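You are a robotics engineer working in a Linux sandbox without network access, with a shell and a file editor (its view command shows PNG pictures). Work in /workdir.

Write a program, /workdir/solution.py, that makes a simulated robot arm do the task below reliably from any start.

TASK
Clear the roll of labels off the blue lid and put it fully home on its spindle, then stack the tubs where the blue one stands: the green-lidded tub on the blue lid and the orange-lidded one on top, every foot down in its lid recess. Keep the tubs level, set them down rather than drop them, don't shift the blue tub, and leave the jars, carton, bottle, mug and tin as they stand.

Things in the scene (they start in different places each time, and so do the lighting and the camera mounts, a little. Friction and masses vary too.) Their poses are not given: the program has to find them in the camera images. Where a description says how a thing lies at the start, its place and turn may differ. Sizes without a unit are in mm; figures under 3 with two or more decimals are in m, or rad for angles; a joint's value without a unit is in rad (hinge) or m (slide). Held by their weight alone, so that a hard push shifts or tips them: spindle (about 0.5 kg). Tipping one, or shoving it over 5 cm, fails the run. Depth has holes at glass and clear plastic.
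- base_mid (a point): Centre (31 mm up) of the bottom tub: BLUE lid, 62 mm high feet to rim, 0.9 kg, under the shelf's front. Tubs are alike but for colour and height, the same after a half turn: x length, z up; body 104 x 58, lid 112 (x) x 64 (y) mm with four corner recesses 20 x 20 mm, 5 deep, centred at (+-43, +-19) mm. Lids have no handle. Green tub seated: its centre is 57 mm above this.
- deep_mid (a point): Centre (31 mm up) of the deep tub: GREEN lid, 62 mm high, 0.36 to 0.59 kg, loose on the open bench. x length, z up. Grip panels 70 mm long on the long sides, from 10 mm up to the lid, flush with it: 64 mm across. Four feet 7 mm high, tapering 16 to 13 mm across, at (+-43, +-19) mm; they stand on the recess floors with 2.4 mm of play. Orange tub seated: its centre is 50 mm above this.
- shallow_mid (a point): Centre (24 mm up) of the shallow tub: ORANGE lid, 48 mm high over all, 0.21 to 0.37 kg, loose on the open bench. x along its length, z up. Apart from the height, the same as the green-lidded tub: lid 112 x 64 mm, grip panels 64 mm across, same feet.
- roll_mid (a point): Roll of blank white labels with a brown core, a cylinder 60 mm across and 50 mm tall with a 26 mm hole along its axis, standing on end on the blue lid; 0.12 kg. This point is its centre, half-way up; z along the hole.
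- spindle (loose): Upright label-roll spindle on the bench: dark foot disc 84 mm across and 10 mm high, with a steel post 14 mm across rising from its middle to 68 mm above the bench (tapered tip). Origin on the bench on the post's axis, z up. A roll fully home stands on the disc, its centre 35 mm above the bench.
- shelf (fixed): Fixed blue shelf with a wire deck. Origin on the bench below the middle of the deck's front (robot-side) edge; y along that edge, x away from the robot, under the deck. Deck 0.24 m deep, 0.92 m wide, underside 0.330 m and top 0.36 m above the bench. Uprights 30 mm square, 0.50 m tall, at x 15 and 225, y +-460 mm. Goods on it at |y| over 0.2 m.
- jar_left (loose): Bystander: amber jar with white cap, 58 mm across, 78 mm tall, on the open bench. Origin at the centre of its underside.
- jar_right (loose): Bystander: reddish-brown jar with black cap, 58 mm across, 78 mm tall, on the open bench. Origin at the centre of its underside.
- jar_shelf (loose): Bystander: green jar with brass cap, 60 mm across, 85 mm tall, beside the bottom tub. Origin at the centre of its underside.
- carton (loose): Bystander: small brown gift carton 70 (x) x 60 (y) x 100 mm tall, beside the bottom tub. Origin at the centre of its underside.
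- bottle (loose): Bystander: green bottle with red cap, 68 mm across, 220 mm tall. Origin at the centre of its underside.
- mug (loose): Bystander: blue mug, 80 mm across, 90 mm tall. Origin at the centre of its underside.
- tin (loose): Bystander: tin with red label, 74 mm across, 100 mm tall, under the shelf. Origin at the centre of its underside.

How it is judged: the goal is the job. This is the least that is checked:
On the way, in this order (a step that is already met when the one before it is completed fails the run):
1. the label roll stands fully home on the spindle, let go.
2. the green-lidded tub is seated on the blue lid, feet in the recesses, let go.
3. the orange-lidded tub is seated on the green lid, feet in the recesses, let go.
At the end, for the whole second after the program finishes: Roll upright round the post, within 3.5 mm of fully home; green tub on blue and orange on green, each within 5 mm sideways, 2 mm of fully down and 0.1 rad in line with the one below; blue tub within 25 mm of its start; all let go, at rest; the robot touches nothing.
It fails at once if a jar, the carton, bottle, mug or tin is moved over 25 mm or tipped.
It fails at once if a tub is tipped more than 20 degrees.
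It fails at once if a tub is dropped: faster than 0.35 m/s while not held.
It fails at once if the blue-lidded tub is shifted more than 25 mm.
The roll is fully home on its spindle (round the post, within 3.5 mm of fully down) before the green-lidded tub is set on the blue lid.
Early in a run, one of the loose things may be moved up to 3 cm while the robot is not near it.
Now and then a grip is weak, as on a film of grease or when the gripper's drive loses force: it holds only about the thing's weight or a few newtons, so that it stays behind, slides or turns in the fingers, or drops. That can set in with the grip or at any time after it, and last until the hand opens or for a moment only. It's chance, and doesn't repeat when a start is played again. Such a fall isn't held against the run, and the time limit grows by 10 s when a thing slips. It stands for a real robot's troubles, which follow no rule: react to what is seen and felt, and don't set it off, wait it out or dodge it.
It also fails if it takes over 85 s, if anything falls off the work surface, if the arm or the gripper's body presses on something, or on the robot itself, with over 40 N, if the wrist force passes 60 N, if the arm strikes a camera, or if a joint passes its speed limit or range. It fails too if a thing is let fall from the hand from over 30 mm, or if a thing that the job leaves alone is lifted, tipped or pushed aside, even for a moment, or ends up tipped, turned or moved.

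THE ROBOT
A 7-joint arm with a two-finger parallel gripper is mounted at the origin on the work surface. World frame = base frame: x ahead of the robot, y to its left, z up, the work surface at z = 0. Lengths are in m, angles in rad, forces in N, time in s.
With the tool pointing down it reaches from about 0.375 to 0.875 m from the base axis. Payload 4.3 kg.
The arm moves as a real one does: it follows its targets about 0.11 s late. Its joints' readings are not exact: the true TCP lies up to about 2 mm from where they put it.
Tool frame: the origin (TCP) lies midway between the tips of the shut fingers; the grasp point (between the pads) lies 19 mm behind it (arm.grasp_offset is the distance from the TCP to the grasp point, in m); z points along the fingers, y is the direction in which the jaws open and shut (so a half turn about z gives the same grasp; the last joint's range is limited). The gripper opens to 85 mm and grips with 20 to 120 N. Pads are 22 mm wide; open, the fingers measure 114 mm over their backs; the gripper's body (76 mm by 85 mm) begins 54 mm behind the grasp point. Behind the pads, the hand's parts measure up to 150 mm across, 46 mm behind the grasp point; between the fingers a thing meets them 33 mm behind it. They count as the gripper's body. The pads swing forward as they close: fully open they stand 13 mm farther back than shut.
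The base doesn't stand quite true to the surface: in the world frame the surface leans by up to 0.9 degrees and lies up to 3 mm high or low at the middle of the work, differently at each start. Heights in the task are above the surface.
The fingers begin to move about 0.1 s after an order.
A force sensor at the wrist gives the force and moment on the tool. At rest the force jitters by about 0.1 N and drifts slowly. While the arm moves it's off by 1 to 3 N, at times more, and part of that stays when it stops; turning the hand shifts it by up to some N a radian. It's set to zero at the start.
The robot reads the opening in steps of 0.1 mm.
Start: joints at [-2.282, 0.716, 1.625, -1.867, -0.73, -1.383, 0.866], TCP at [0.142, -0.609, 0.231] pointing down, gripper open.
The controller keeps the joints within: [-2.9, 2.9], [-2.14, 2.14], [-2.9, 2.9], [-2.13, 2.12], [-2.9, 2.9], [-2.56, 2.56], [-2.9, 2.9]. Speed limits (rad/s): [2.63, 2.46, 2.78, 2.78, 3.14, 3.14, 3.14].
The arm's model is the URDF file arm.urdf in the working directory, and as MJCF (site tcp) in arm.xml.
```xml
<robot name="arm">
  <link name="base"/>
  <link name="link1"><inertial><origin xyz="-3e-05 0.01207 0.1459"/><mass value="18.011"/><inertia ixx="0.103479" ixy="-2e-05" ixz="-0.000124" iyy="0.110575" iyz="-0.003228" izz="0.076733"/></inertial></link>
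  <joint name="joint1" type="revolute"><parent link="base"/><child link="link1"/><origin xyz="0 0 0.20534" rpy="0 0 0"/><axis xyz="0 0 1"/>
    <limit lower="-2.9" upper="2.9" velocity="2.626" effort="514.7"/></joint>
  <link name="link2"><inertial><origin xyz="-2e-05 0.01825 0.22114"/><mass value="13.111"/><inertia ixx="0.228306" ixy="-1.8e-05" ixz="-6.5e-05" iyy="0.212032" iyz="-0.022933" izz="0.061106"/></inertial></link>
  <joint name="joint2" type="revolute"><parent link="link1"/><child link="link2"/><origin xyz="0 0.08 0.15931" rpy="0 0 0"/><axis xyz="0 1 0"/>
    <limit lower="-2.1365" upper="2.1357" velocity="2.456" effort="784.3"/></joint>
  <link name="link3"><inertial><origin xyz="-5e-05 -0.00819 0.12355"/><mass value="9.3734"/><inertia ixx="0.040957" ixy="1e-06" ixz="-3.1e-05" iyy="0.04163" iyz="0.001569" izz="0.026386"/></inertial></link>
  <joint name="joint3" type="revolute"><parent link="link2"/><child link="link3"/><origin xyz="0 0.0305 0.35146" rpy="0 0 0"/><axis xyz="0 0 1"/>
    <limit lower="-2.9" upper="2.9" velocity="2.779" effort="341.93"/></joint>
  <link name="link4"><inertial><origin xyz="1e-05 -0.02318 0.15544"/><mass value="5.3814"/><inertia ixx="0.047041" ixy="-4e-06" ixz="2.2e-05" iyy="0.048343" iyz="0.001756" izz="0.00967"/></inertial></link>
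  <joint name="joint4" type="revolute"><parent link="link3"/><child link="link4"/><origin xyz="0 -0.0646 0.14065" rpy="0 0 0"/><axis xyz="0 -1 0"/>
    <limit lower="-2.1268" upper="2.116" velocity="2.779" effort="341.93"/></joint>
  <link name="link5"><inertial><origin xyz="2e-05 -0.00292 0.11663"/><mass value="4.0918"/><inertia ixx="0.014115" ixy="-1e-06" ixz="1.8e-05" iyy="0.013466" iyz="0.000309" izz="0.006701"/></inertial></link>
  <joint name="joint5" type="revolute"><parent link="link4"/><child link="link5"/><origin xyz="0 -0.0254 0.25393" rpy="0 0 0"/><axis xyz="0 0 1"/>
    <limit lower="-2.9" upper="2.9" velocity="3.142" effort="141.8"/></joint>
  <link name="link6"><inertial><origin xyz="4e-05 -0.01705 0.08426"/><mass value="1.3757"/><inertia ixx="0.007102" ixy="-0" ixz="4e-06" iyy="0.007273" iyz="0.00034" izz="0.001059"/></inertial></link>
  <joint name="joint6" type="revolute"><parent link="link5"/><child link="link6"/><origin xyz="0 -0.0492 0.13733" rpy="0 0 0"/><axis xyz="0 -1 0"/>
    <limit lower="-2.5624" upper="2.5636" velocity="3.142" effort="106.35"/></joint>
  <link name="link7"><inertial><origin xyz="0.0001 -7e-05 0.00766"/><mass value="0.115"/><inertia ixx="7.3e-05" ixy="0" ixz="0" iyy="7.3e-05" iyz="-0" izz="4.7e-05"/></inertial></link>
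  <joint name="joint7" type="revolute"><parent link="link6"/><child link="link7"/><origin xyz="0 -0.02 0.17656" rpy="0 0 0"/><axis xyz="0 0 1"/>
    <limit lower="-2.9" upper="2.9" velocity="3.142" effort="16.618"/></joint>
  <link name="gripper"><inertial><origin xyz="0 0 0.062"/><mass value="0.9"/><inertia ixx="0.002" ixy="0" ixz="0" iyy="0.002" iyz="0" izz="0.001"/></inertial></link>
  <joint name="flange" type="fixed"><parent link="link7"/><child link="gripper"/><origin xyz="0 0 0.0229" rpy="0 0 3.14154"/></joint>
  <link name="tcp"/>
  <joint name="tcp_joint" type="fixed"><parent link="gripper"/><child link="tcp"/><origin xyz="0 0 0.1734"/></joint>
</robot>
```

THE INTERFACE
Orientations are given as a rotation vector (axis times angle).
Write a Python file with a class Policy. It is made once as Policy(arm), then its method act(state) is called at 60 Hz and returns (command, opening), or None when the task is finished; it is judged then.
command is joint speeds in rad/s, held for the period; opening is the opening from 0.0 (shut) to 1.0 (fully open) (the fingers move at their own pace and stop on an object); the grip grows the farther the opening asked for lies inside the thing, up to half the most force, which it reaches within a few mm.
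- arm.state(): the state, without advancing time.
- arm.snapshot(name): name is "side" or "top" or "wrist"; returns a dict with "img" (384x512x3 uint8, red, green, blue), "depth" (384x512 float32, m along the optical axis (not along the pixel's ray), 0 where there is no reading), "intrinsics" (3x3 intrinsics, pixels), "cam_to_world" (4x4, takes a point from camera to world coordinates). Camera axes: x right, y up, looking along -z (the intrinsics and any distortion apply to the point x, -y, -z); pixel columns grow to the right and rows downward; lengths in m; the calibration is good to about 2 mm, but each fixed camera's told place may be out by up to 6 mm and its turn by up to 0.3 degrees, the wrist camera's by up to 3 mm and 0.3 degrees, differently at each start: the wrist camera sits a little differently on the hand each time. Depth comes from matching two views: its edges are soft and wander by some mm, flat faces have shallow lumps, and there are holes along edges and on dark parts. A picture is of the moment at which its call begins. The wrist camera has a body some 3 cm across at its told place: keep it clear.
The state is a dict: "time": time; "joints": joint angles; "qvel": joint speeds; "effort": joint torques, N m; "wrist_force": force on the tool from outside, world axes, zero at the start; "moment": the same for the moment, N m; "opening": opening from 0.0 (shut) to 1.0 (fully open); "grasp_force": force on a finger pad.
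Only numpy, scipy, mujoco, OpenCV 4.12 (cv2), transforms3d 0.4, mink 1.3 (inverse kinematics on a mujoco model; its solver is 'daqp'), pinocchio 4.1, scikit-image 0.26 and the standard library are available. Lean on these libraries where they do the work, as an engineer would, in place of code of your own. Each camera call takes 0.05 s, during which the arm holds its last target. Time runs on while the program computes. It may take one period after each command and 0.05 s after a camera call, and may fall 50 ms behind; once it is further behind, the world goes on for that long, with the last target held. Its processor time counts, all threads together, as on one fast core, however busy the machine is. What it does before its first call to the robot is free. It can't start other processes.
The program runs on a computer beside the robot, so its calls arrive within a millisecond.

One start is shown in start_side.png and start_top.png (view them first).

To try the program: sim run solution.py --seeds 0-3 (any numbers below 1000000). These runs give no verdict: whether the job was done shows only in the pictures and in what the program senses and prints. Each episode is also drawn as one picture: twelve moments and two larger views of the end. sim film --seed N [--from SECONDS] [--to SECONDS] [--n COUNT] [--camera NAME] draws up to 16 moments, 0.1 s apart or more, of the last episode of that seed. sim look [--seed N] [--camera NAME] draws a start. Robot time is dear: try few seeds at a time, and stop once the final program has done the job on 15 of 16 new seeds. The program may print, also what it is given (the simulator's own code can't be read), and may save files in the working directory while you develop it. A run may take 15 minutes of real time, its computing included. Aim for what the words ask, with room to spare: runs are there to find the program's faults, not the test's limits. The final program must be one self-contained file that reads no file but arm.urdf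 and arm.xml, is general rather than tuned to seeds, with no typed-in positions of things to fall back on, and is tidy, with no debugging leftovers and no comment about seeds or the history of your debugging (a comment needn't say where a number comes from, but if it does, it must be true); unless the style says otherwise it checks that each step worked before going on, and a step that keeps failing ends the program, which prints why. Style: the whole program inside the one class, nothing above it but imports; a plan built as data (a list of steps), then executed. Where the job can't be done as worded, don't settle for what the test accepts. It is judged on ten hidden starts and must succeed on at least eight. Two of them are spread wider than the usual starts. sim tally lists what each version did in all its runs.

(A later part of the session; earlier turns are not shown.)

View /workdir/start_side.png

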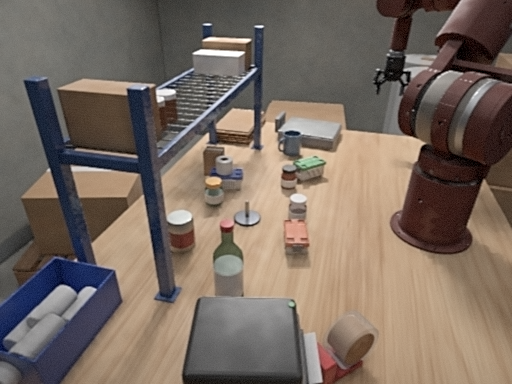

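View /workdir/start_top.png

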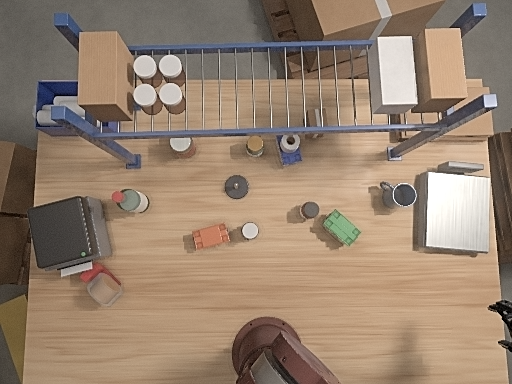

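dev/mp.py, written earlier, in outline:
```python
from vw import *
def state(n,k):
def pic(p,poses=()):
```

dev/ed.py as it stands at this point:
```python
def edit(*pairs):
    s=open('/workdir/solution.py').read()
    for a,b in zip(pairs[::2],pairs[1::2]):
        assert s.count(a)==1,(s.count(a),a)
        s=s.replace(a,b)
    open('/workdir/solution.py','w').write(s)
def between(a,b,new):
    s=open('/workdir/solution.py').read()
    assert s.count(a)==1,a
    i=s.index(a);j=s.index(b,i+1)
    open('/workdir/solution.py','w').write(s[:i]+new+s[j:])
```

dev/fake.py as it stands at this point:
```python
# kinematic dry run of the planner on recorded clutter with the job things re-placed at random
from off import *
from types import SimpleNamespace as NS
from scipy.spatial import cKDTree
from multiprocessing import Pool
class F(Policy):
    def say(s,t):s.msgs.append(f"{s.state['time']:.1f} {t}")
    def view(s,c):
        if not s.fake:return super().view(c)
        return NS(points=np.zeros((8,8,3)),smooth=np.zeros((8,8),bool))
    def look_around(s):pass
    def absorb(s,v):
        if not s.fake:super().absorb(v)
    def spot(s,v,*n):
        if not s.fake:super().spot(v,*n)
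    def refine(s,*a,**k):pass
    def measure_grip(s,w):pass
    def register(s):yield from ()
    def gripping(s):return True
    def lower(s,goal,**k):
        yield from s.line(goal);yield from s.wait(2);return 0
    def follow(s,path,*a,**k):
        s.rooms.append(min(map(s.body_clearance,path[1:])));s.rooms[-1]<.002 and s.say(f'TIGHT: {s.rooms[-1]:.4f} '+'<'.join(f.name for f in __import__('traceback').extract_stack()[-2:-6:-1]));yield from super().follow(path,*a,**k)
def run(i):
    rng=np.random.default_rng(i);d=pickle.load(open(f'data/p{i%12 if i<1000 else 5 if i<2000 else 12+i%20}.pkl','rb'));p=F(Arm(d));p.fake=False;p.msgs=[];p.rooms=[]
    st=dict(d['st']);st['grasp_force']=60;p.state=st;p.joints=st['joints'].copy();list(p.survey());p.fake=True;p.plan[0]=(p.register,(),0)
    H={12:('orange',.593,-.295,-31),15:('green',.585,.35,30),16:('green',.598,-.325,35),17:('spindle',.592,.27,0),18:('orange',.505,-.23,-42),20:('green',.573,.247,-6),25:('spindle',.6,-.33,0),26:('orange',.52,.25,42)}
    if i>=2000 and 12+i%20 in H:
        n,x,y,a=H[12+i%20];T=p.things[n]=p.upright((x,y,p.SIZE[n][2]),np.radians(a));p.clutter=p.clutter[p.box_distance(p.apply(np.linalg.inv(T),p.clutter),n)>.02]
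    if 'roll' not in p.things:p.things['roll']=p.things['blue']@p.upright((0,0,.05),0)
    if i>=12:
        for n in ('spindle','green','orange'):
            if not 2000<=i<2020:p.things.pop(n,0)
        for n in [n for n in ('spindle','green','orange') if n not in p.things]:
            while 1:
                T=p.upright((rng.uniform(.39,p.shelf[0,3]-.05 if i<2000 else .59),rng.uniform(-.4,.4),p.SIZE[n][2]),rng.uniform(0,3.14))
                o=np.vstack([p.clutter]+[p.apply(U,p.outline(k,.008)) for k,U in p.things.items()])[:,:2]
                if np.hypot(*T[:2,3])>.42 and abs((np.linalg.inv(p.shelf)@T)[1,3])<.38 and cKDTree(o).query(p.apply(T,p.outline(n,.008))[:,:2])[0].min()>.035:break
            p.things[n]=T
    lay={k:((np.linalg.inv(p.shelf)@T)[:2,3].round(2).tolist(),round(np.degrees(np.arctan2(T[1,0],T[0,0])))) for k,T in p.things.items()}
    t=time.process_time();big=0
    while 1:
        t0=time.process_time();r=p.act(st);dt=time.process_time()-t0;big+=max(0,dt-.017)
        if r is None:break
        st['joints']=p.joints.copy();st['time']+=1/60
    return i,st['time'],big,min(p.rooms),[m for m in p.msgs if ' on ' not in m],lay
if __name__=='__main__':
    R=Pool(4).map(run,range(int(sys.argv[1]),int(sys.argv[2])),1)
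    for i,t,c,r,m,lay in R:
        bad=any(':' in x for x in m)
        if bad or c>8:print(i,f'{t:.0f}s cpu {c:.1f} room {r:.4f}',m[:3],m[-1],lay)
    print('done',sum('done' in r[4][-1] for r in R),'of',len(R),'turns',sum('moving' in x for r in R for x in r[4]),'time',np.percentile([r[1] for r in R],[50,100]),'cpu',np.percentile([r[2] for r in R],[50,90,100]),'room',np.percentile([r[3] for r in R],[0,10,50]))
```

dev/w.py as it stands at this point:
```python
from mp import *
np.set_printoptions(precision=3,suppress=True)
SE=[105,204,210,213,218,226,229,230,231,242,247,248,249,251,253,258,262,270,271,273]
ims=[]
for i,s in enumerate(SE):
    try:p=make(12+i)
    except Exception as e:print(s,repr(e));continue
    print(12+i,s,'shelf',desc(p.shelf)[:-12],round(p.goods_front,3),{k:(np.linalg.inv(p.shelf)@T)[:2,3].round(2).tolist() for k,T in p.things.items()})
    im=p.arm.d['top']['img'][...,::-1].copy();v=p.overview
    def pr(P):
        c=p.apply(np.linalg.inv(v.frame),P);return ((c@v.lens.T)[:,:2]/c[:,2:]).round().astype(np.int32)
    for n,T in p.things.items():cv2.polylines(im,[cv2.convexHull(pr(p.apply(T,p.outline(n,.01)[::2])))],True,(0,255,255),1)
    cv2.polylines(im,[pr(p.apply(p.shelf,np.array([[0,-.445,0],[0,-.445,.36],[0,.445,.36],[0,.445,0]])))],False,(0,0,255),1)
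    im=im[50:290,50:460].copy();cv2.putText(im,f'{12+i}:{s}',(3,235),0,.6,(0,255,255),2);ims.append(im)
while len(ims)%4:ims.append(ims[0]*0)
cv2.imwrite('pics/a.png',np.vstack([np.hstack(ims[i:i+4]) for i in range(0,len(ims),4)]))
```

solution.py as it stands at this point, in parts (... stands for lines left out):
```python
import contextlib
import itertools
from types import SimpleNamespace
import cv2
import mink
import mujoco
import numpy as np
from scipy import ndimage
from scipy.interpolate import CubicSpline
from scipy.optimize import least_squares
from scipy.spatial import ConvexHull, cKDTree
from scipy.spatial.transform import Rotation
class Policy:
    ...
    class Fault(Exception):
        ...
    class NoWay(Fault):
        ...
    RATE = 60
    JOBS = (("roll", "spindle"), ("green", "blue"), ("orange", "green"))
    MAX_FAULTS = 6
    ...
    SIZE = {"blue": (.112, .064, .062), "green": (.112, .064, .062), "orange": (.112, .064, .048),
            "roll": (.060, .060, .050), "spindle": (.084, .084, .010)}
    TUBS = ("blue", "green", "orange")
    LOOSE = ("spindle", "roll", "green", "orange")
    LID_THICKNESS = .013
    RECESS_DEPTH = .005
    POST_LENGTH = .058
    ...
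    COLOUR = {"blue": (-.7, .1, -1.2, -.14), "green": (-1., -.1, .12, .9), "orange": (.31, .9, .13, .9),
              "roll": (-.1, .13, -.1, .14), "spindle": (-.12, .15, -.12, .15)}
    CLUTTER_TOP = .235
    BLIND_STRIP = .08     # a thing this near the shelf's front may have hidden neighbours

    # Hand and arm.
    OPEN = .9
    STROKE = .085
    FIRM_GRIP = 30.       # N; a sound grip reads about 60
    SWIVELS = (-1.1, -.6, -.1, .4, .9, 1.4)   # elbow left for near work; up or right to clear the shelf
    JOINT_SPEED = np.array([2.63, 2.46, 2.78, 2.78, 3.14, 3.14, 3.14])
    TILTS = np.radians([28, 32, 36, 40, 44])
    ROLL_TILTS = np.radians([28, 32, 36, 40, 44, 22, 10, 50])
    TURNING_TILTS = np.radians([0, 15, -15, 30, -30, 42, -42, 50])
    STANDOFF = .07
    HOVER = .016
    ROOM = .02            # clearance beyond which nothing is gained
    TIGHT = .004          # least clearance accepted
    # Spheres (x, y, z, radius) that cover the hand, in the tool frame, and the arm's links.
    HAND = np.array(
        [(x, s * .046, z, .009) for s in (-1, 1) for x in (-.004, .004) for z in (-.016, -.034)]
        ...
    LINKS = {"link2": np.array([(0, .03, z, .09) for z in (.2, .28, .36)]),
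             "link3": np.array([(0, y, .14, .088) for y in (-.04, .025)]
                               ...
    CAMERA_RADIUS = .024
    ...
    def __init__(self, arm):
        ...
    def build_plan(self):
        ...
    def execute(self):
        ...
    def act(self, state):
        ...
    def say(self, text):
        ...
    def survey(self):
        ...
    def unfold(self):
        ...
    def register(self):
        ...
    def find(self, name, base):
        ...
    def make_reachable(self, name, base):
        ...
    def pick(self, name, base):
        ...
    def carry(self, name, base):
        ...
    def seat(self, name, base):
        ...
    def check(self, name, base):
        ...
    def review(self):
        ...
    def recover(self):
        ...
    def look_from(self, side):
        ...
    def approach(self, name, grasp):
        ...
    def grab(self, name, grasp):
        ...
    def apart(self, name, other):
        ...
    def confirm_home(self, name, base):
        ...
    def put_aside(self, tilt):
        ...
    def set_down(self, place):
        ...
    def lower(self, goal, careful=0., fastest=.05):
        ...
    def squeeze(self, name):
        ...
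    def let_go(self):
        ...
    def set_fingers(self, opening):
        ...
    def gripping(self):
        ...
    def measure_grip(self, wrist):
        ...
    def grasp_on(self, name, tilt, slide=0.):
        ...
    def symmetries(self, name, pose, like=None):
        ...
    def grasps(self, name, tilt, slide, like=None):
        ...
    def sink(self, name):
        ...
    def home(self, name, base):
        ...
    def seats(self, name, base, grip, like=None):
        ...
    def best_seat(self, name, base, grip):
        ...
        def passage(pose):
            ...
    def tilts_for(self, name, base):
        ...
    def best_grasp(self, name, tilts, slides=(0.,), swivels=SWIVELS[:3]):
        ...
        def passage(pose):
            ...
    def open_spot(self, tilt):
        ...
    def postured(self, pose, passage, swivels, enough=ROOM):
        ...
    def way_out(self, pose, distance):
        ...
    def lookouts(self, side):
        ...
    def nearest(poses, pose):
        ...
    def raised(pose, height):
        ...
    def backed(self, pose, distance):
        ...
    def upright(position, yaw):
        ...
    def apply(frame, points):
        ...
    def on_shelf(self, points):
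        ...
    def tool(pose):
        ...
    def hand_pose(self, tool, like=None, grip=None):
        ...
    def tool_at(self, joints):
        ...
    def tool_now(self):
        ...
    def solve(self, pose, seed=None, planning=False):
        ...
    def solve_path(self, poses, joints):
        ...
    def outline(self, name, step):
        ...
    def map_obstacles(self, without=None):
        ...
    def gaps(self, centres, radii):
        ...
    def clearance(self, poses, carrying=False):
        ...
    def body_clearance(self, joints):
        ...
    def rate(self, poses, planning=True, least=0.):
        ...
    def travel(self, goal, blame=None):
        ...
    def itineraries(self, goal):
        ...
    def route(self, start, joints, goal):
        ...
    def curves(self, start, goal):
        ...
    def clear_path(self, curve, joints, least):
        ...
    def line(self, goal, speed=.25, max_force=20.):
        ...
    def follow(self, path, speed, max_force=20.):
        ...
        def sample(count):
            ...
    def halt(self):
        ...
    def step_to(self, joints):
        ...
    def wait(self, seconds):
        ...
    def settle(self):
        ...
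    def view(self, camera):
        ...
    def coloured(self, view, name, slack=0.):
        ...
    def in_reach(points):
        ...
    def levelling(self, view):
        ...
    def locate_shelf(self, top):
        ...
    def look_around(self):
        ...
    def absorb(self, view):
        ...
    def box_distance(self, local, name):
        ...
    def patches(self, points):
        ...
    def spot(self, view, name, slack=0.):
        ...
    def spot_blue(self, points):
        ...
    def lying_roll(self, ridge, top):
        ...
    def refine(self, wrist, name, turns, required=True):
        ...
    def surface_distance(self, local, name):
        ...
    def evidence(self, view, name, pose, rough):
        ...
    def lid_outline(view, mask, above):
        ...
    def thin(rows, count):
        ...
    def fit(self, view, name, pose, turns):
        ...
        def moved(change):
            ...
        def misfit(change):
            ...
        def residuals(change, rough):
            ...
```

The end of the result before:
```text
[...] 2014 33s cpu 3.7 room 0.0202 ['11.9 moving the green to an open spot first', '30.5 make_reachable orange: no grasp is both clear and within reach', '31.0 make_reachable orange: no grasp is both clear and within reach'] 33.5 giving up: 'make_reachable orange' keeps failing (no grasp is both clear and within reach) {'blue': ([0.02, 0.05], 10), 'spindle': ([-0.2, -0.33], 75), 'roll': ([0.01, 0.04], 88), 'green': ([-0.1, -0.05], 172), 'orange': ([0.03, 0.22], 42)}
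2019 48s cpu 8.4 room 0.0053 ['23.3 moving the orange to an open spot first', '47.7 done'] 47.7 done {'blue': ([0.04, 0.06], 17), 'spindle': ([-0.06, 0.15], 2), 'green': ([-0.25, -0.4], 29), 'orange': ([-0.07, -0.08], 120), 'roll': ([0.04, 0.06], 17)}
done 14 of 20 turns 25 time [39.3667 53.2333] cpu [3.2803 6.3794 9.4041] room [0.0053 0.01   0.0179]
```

```bash
cd /workdir/dev; python - <<'E'
s=open('fake.py').read()
s=s.replace("def run(i):\n","def setup(i):\n").replace("    lay={k","    return p,st\ndef run(i):\n    p,st=setup(i)\n    lay={k")
open('fake.py','w').write(s)
E
cat > w.py <<'E'
from fake import *
from mp import pic
np.set_printoptions(precision=3,suppress=True);ims=[]
for i,n in ((2003,'green'),(2004,'green'),(2006,'orange'),(2008,'green'),(2014,'orange'),(2000,'orange')):
  p,st=setup(i);p.map_obstacles(without=n);print(i);G=[]
  for t in (-42,30,42,50,58,66):
    for g in p.grasps(n,np.radians(t),-.018*np.sign(t)):
      if (np.cos(g[3]-np.arctan2(p.shelf[1,0],p.shelf[0,0]))*t)<0:continue
      gp=p.gaps(p.apply(p.tool(g),p.hand[:,:3]),p.hand[:,3])
      print('  ',t,g[:3],np.degrees(g[3]).round(),'hand',gp.min().round(4),gp.argmin(),np.array([p.rate([np.r_[g[:5],s]]) for s in (-2,-1.6)+p.SWIVELS+(1.9,)]))
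      if t==42:G.append(g)
  ims.append(pic(p,G)[100:])
cv2.imwrite('pics/a.png',np.vstack([np.hstack(ims[i:i+2]) for i in (0,2,4)]))
E
python w.py
```

View /workdir/pics/a.png

```text
2003
   -42 [0.581 0.348 0.042] 210.0 hand 0.0508 15 [-1.    -0.007 -0.017 -0.023 -1.    -1.    -1.    -1.    -1.   ]
   30 [0.578 0.346 0.033] 30.0 hand 0.0069 24 [-1.    -0.035 -0.045 -0.049 -1.    -1.    -1.    -1.    -1.   ]
   42 [0.581 0.348 0.042] 30.0 hand 0.0508 10 [-1.    -0.007 -0.017 -0.023 -1.    -1.    -1.    -1.    -1.   ]
   50 [0.583 0.349 0.05 ] 30.0 hand 0.047 10 [-1.     0.018 -0.002 -1.    -1.    -1.    -1.    -1.    -1.   ]
   58 [0.584 0.349 0.057] 30.0 hand 0.0439 10 [-1. -1. -1. -1. -1. -1. -1. -1. -1.]
   66 [0.585 0.35  0.065] 30.0 hand 0.0415 10 [-1. -1. -1. -1. -1. -1. -1. -1. -1.]
2004
   -42 [ 0.594 -0.328  0.042] 215.0 hand -0.034 21 [-1.    -0.067 -0.067 -0.053 -0.034 -0.034 -0.057 -0.034 -1.   ]
   30 [ 0.591 -0.33   0.033] 35.0 hand -0.034 23 [-0.067 -0.067 -0.067 -0.063 -0.063 -0.063 -0.063 -0.038 -1.   ]
   42 [ 0.594 -0.328  0.042] 35.0 hand -0.034 21 [-1.    -0.067 -0.067 -0.053 -0.034 -0.034 -0.057 -0.034 -1.   ]
   50 [ 0.596 -0.327  0.05 ] 35.0 hand -0.0384 20 [-1.    -0.053 -0.054 -0.038 -0.038 -0.038 -0.038 -0.038 -1.   ]
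   58 [ 0.597 -0.326  0.057] 35.0 hand -0.042 20 [-1.    -0.042 -0.069 -0.042 -0.042 -0.042 -0.042 -0.042 -1.   ]
   66 [ 0.598 -0.325  0.065] 35.0 hand -0.042 20 [-1.    -1.    -0.065 -0.042 -0.042 -0.042 -0.042 -0.042 -1.   ]
2006
   -42 [ 0.502 -0.227  0.028] 138.0 hand 0.0353 16 [-1. -1. -1. -1. -1. -1. -1. -1. -1.]
   30 [ 0.499 -0.225  0.019] -42.0 hand 0.0465 10 [-1.    -0.024 -0.022 -1.    -1.    -1.    -1.    -1.    -1.   ]
   42 [ 0.502 -0.227  0.028] -42.0 hand 0.0353 11 [-1. -1. -1. -1. -1. -1. -1. -1. -1.]
   50 [ 0.503 -0.228  0.036] -42.0 hand 0.0267 11 [-1. -1. -1. -1. -1. -1. -1. -1. -1.]
   58 [ 0.504 -0.229  0.043] -42.0 hand 0.0186 11 [-1. -1. -1. -1. -1. -1. -1. -1. -1.]
   66 [ 0.505 -0.23   0.051] -42.0 hand 0.0112 11 [-1. -1. -1. -1. -1. -1. -1. -1. -1.]
2008
   -42 [0.568 0.247 0.042] 174.0 hand -0.0038 6 [-1.    -0.004 -0.004 -1.    -1.    -1.    -1.    -1.    -1.   ]
   30 [0.565 0.248 0.033] -6.0 hand -0.0038 0 [-1.    -0.004 -0.004 -1.    -1.    -1.    -1.    -1.    -1.   ]
   42 [0.568 0.247 0.042] -6.0 hand -0.0038 0 [-1.    -0.004 -0.004 -1.    -1.    -1.    -1.    -1.    -1.   ]
   50 [0.57  0.247 0.05 ] -6.0 hand -0.0104 25 [-1.   -0.01 -0.01 -1.   -1.   -1.   -1.   -1.   -1.  ]
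   58 [0.572 0.247 0.057] -6.0 hand -0.0117 25 [-1. -1. -1. -1. -1. -1. -1. -1. -1.]
   66 [0.573 0.247 0.065] -6.0 hand -0.0105 25 [-1. -1. -1. -1. -1. -1. -1. -1. -1.]
2014
   -42 [0.517 0.247 0.028] 222.0 hand -0.0069 18 [-1. -1. -1. -1. -1. -1. -1. -1. -1.]
   30 [0.514 0.245 0.019] 42.0 hand -0.0 6 [-1.    -0.007 -0.014 -0.019 -1.    -1.    -1.    -1.    -1.   ]
   42 [0.517 0.247 0.028] 42.0 hand -0.0069 18 [-1. -1. -1. -1. -1. -1. -1. -1. -1.]
   50 [0.518 0.248 0.036] 42.0 hand -0.0132 18 [-1. -1. -1. -1. -1. -1. -1. -1. -1.]
   58 [0.519 0.249 0.043] 42.0 hand -0.0182 18 [-1. -1. -1. -1. -1. -1. -1. -1. -1.]
   66 [0.52  0.25  0.051] 42.0 hand -0.0226 18 [-1. -1. -1. -1. -1. -1. -1. -1. -1.]
2000
   -42 [ 0.589 -0.293  0.028] 149.0 hand 0.027 14 [-1.     0.008  0.018  0.02  -1.    -1.    -1.    -1.    -1.   ]
   30 [ 0.586 -0.291  0.019] -31.0 hand 0.024 9 [-1.    -0.032 -0.029 -1.    -1.    -1.    -1.    -1.    -1.   ]
   42 [ 0.589 -0.293  0.028] -31.0 hand 0.027 9 [-1.     0.008  0.018  0.02  -1.    -1.    -1.    -1.    -1.   ]
   50 [ 0.591 -0.294  0.036] -31.0 hand 0.0292 9 [-1.    -0.025  0.02  -1.    -1.    -1.    -1.    -1.    -1.   ]
   58 [ 0.592 -0.294  0.043] -31.0 hand 0.0311 9 [-1. -1. -1. -1. -1. -1. -1. -1. -1.]
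   66 [ 0.593 -0.295  0.051] -31.0 hand 0.0325 9 [-1. -1. -1. -1. -1. -1. -1. -1. -1.]
```

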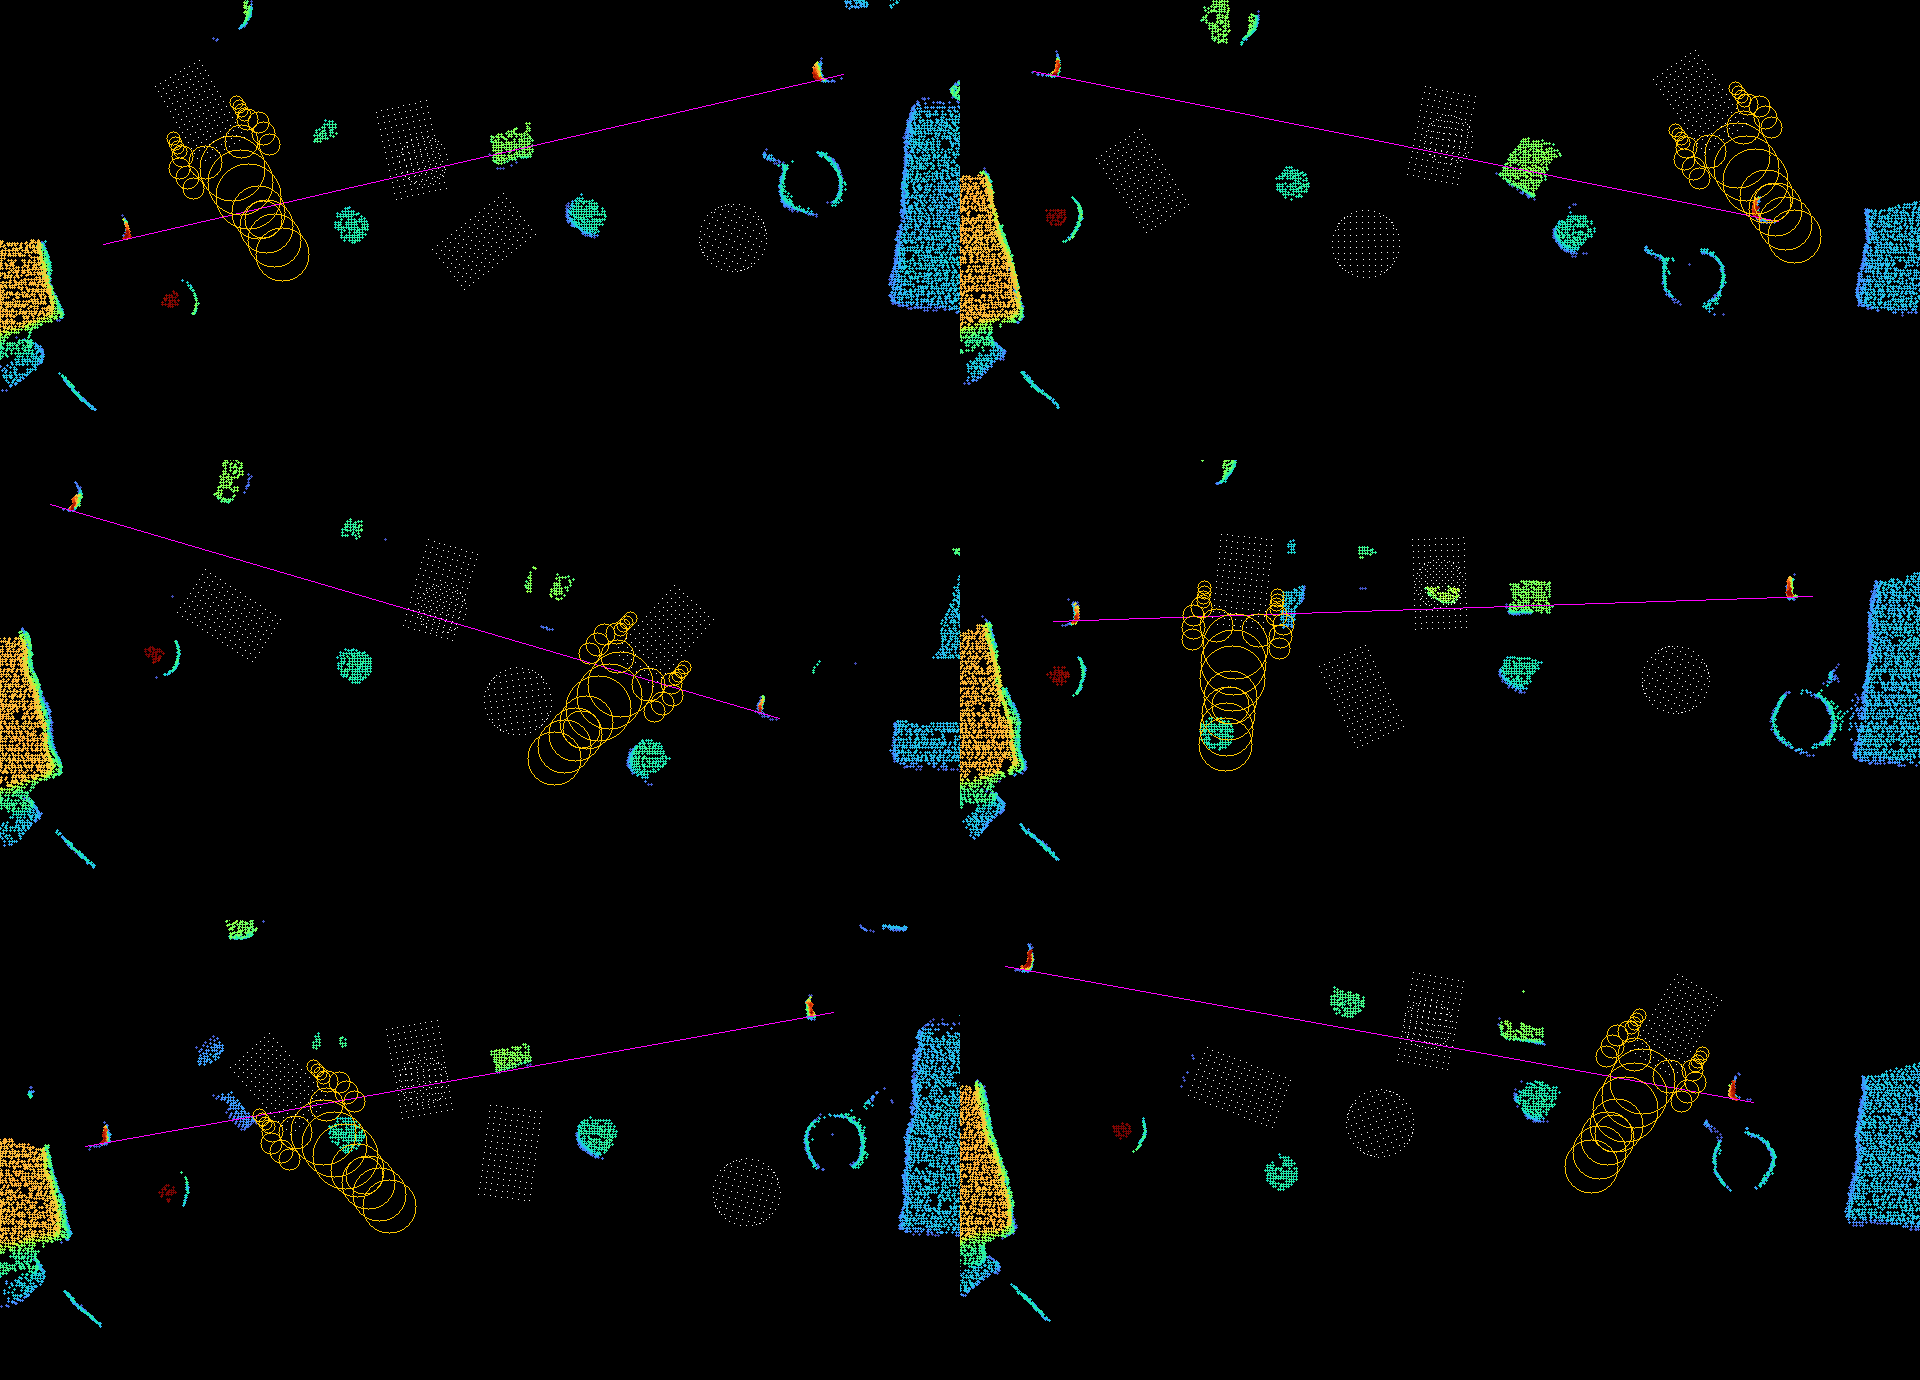

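```bash
cd /workdir/dev; sed -i "s/'green',.573,.247/'green',.573,.198/; s/'orange',.52,.25,42/'orange',.52,.30,42/" fake.py; python - <<'E'
from ed import *
edit('[0, 15, -15, 30, -30, 42, -42, 50]','[0, 15, -15, 30, -30, 42, -42, 36, 24, 50]',
'SWIVELS = (-1.1, -.6, -.1, .4, .9, 1.4)','SWIVELS = (-1.1, -.6, -.1, -1.6, .4, .9, 1.4)')
E
cat > w.py <<'E'
from fake import *
from mp import pic
np.set_printoptions(precision=3,suppress=True);ims=[]
for i in (2013,2006):
  p,st=setup(i);list(p.unfold());p.map_obstacles(without='roll')
  for t in np.radians([10,22,28,32,36,40,44,50]):
    r,s=p.best_seat('roll','spindle',np.linalg.inv(p.tool(p.grasp_on('roll',t))));g=p.best_grasp('roll',{t:.02},(0,),p.SWIVELS)
    print(i,np.degrees(t).round(),round(r,3),s,g and (round(g.room,3),g.pose))
  ims.append(pic(p)[100:])
cv2.imwrite('pics/a.png',np.hstack(ims))
E
python w.py;OMP_NUM_THREADS=1 OPENBLAS_NUM_THREADS=1 timeout 1800 python fake.py 2000 2020
```

```text
2013 10.0 -1.0 None None
2013 22.0 -1.0 None (0.02, array([ 0.551,  0.001,  0.086,  0.   ,  0.384, -1.1  ]))
2013 28.0 -1.0 None (0.02, array([ 0.553,  0.001,  0.086,  0.   ,  0.489, -1.1  ]))
2013 32.0 -1.0 None (0.02, array([ 0.554,  0.001,  0.086,  0.   ,  0.559, -1.1  ]))
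2013 36.0 -1.0 None (0.02, array([ 0.555,  0.004,  0.086,  0.262,  0.628, -1.1  ]))
2013 40.0 -1.0 None (np.float64(0.019), array([ 0.554,  0.008,  0.086,  0.524,  0.698, -1.1  ]))
2013 44.0 -0.018 [ 0.613 -0.334  0.032 -0.262  0.768 -0.1  ] (0.02, array([ 0.555, -0.006,  0.086, -0.524,  0.768, -1.6  ]))
2013 50.0 0.02 [ 0.615 -0.334  0.032 -0.262  0.873 -0.1  ] None
2006 10.0 0.008 [ 0.427 -0.047  0.035  0.262  0.175 -0.6  ] None
2006 22.0 -1.0 None (0.02, array([ 0.547,  0.047,  0.085,  0.   ,  0.384, -1.1  ]))
2006 28.0 -1.0 None (0.02, array([ 0.548,  0.047,  0.085,  0.   ,  0.489, -1.1  ]))
2006 32.0 -1.0 None (0.02, array([ 0.55 ,  0.047,  0.085,  0.   ,  0.559, -1.1  ]))
2006 36.0 0.002 [ 0.432 -0.039  0.035  0.785  0.628 -1.1  ] (0.02, array([ 0.55 ,  0.05 ,  0.085,  0.262,  0.628, -1.1  ]))
2006 40.0 -1.0 None (np.float64(0.018), array([ 0.55 ,  0.054,  0.085,  0.524,  0.698, -1.6  ]))
2006 44.0 -1.0 None None
2006 50.0 -1.0 None None
2003 70s cpu 13.6 room 0.0097 ['13.5 moving the green to an open spot first', '32.6 moving the orange to an open spot first', '36.4 make_reachable orange: no open spot to set it down'] 69.7 giving up: 'make_reachable orange' keeps failing (no open spot to set it down) {'blue': ([0.03, 0.07], 13), 'spindle': ([-0.17, -0.29], 155), 'roll': ([0.01, 0.06], 106), 'orange': ([-0.1, 0.01], 128), 'green': ([0.13, 0.32], 30)}
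2004 17s cpu 2.2 room 0.0205 ['13.8 make_reachable green: no grasp is both clear and within reach', '14.3 make_reachable green: no grasp is both clear and within reach', '14.8 make_reachable green: no grasp is both clear and within reach'] 16.8 giving up: 'make_reachable green' keeps failing (no grasp is both clear and within reach) {'blue': ([0.02, -0.04], -11), 'spindle': ([-0.13, 0.02], 91), 'roll': ([0.02, -0.05], 84), 'orange': ([-0.11, 0.31], 34), 'green': ([0.13, -0.35], 35)}
2006 33s cpu 6.6 room 0.0122 ['2.1 moving the roll to an open spot first', '29.8 make_reachable orange: no grasp is both clear and within reach', '30.3 make_reachable orange: no grasp is both clear and within reach'] 32.8 giving up: 'make_reachable orange' keeps failing (no grasp is both clear and within reach) {'blue': ([0.03, -0.02], -16), 'spindle': ([-0.07, -0.15], 7), 'roll': ([0.01, -0.03], 77), 'green': ([-0.07, 0.22], 57), 'orange': ([0.06, -0.31], -42)}
2013 50s cpu 10.9 room 0.0212 ['3.3 moving the roll to an open spot first', '6.8 make_reachable roll: no open spot to set it down', '11.3 moving the roll to an open spot first'] 50.1 giving up: 'make_reachable roll' keeps failing (no open spot to set it down) {'blue': ([0.03, -0.05], -13), 'roll': ([0.02, -0.05], 71), 'green': ([-0.16, 0.3], 122), 'orange': ([-0.08, 0.02], 65), 'spindle': ([0.15, -0.36], 0)}
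2014 72s cpu 10.4 room 0.0137 ['11.7 moving the green to an open spot first', '29.9 moving the orange to an open spot first', '38.4 make_reachable orange: no open spot to set it down'] 71.7 giving up: 'make_reachable orange' keeps failing (no open spot to set it down) {'blue': ([0.02, 0.05], 10), 'spindle': ([-0.2, -0.33], 75), 'roll': ([0.01, 0.04], 88), 'green': ([-0.1, -0.05], 172), 'orange': ([0.04, 0.27], 42)}
2019 48s cpu 8.9 room 0.0053 ['23.3 moving the orange to an open spot first', '47.7 done'] 47.7 done {'blue': ([0.04, 0.06], 17), 'spindle': ([-0.06, 0.15], 2), 'green': ([-0.25, -0.4], 29), 'orange': ([-0.07, -0.08], 120), 'roll': ([0.04, 0.06], 17)}
done 15 of 20 turns 39 time [42.9083 71.6667] cpu [ 4.3663 10.4445 13.5892] room [0.0053 0.0096 0.0153]
```

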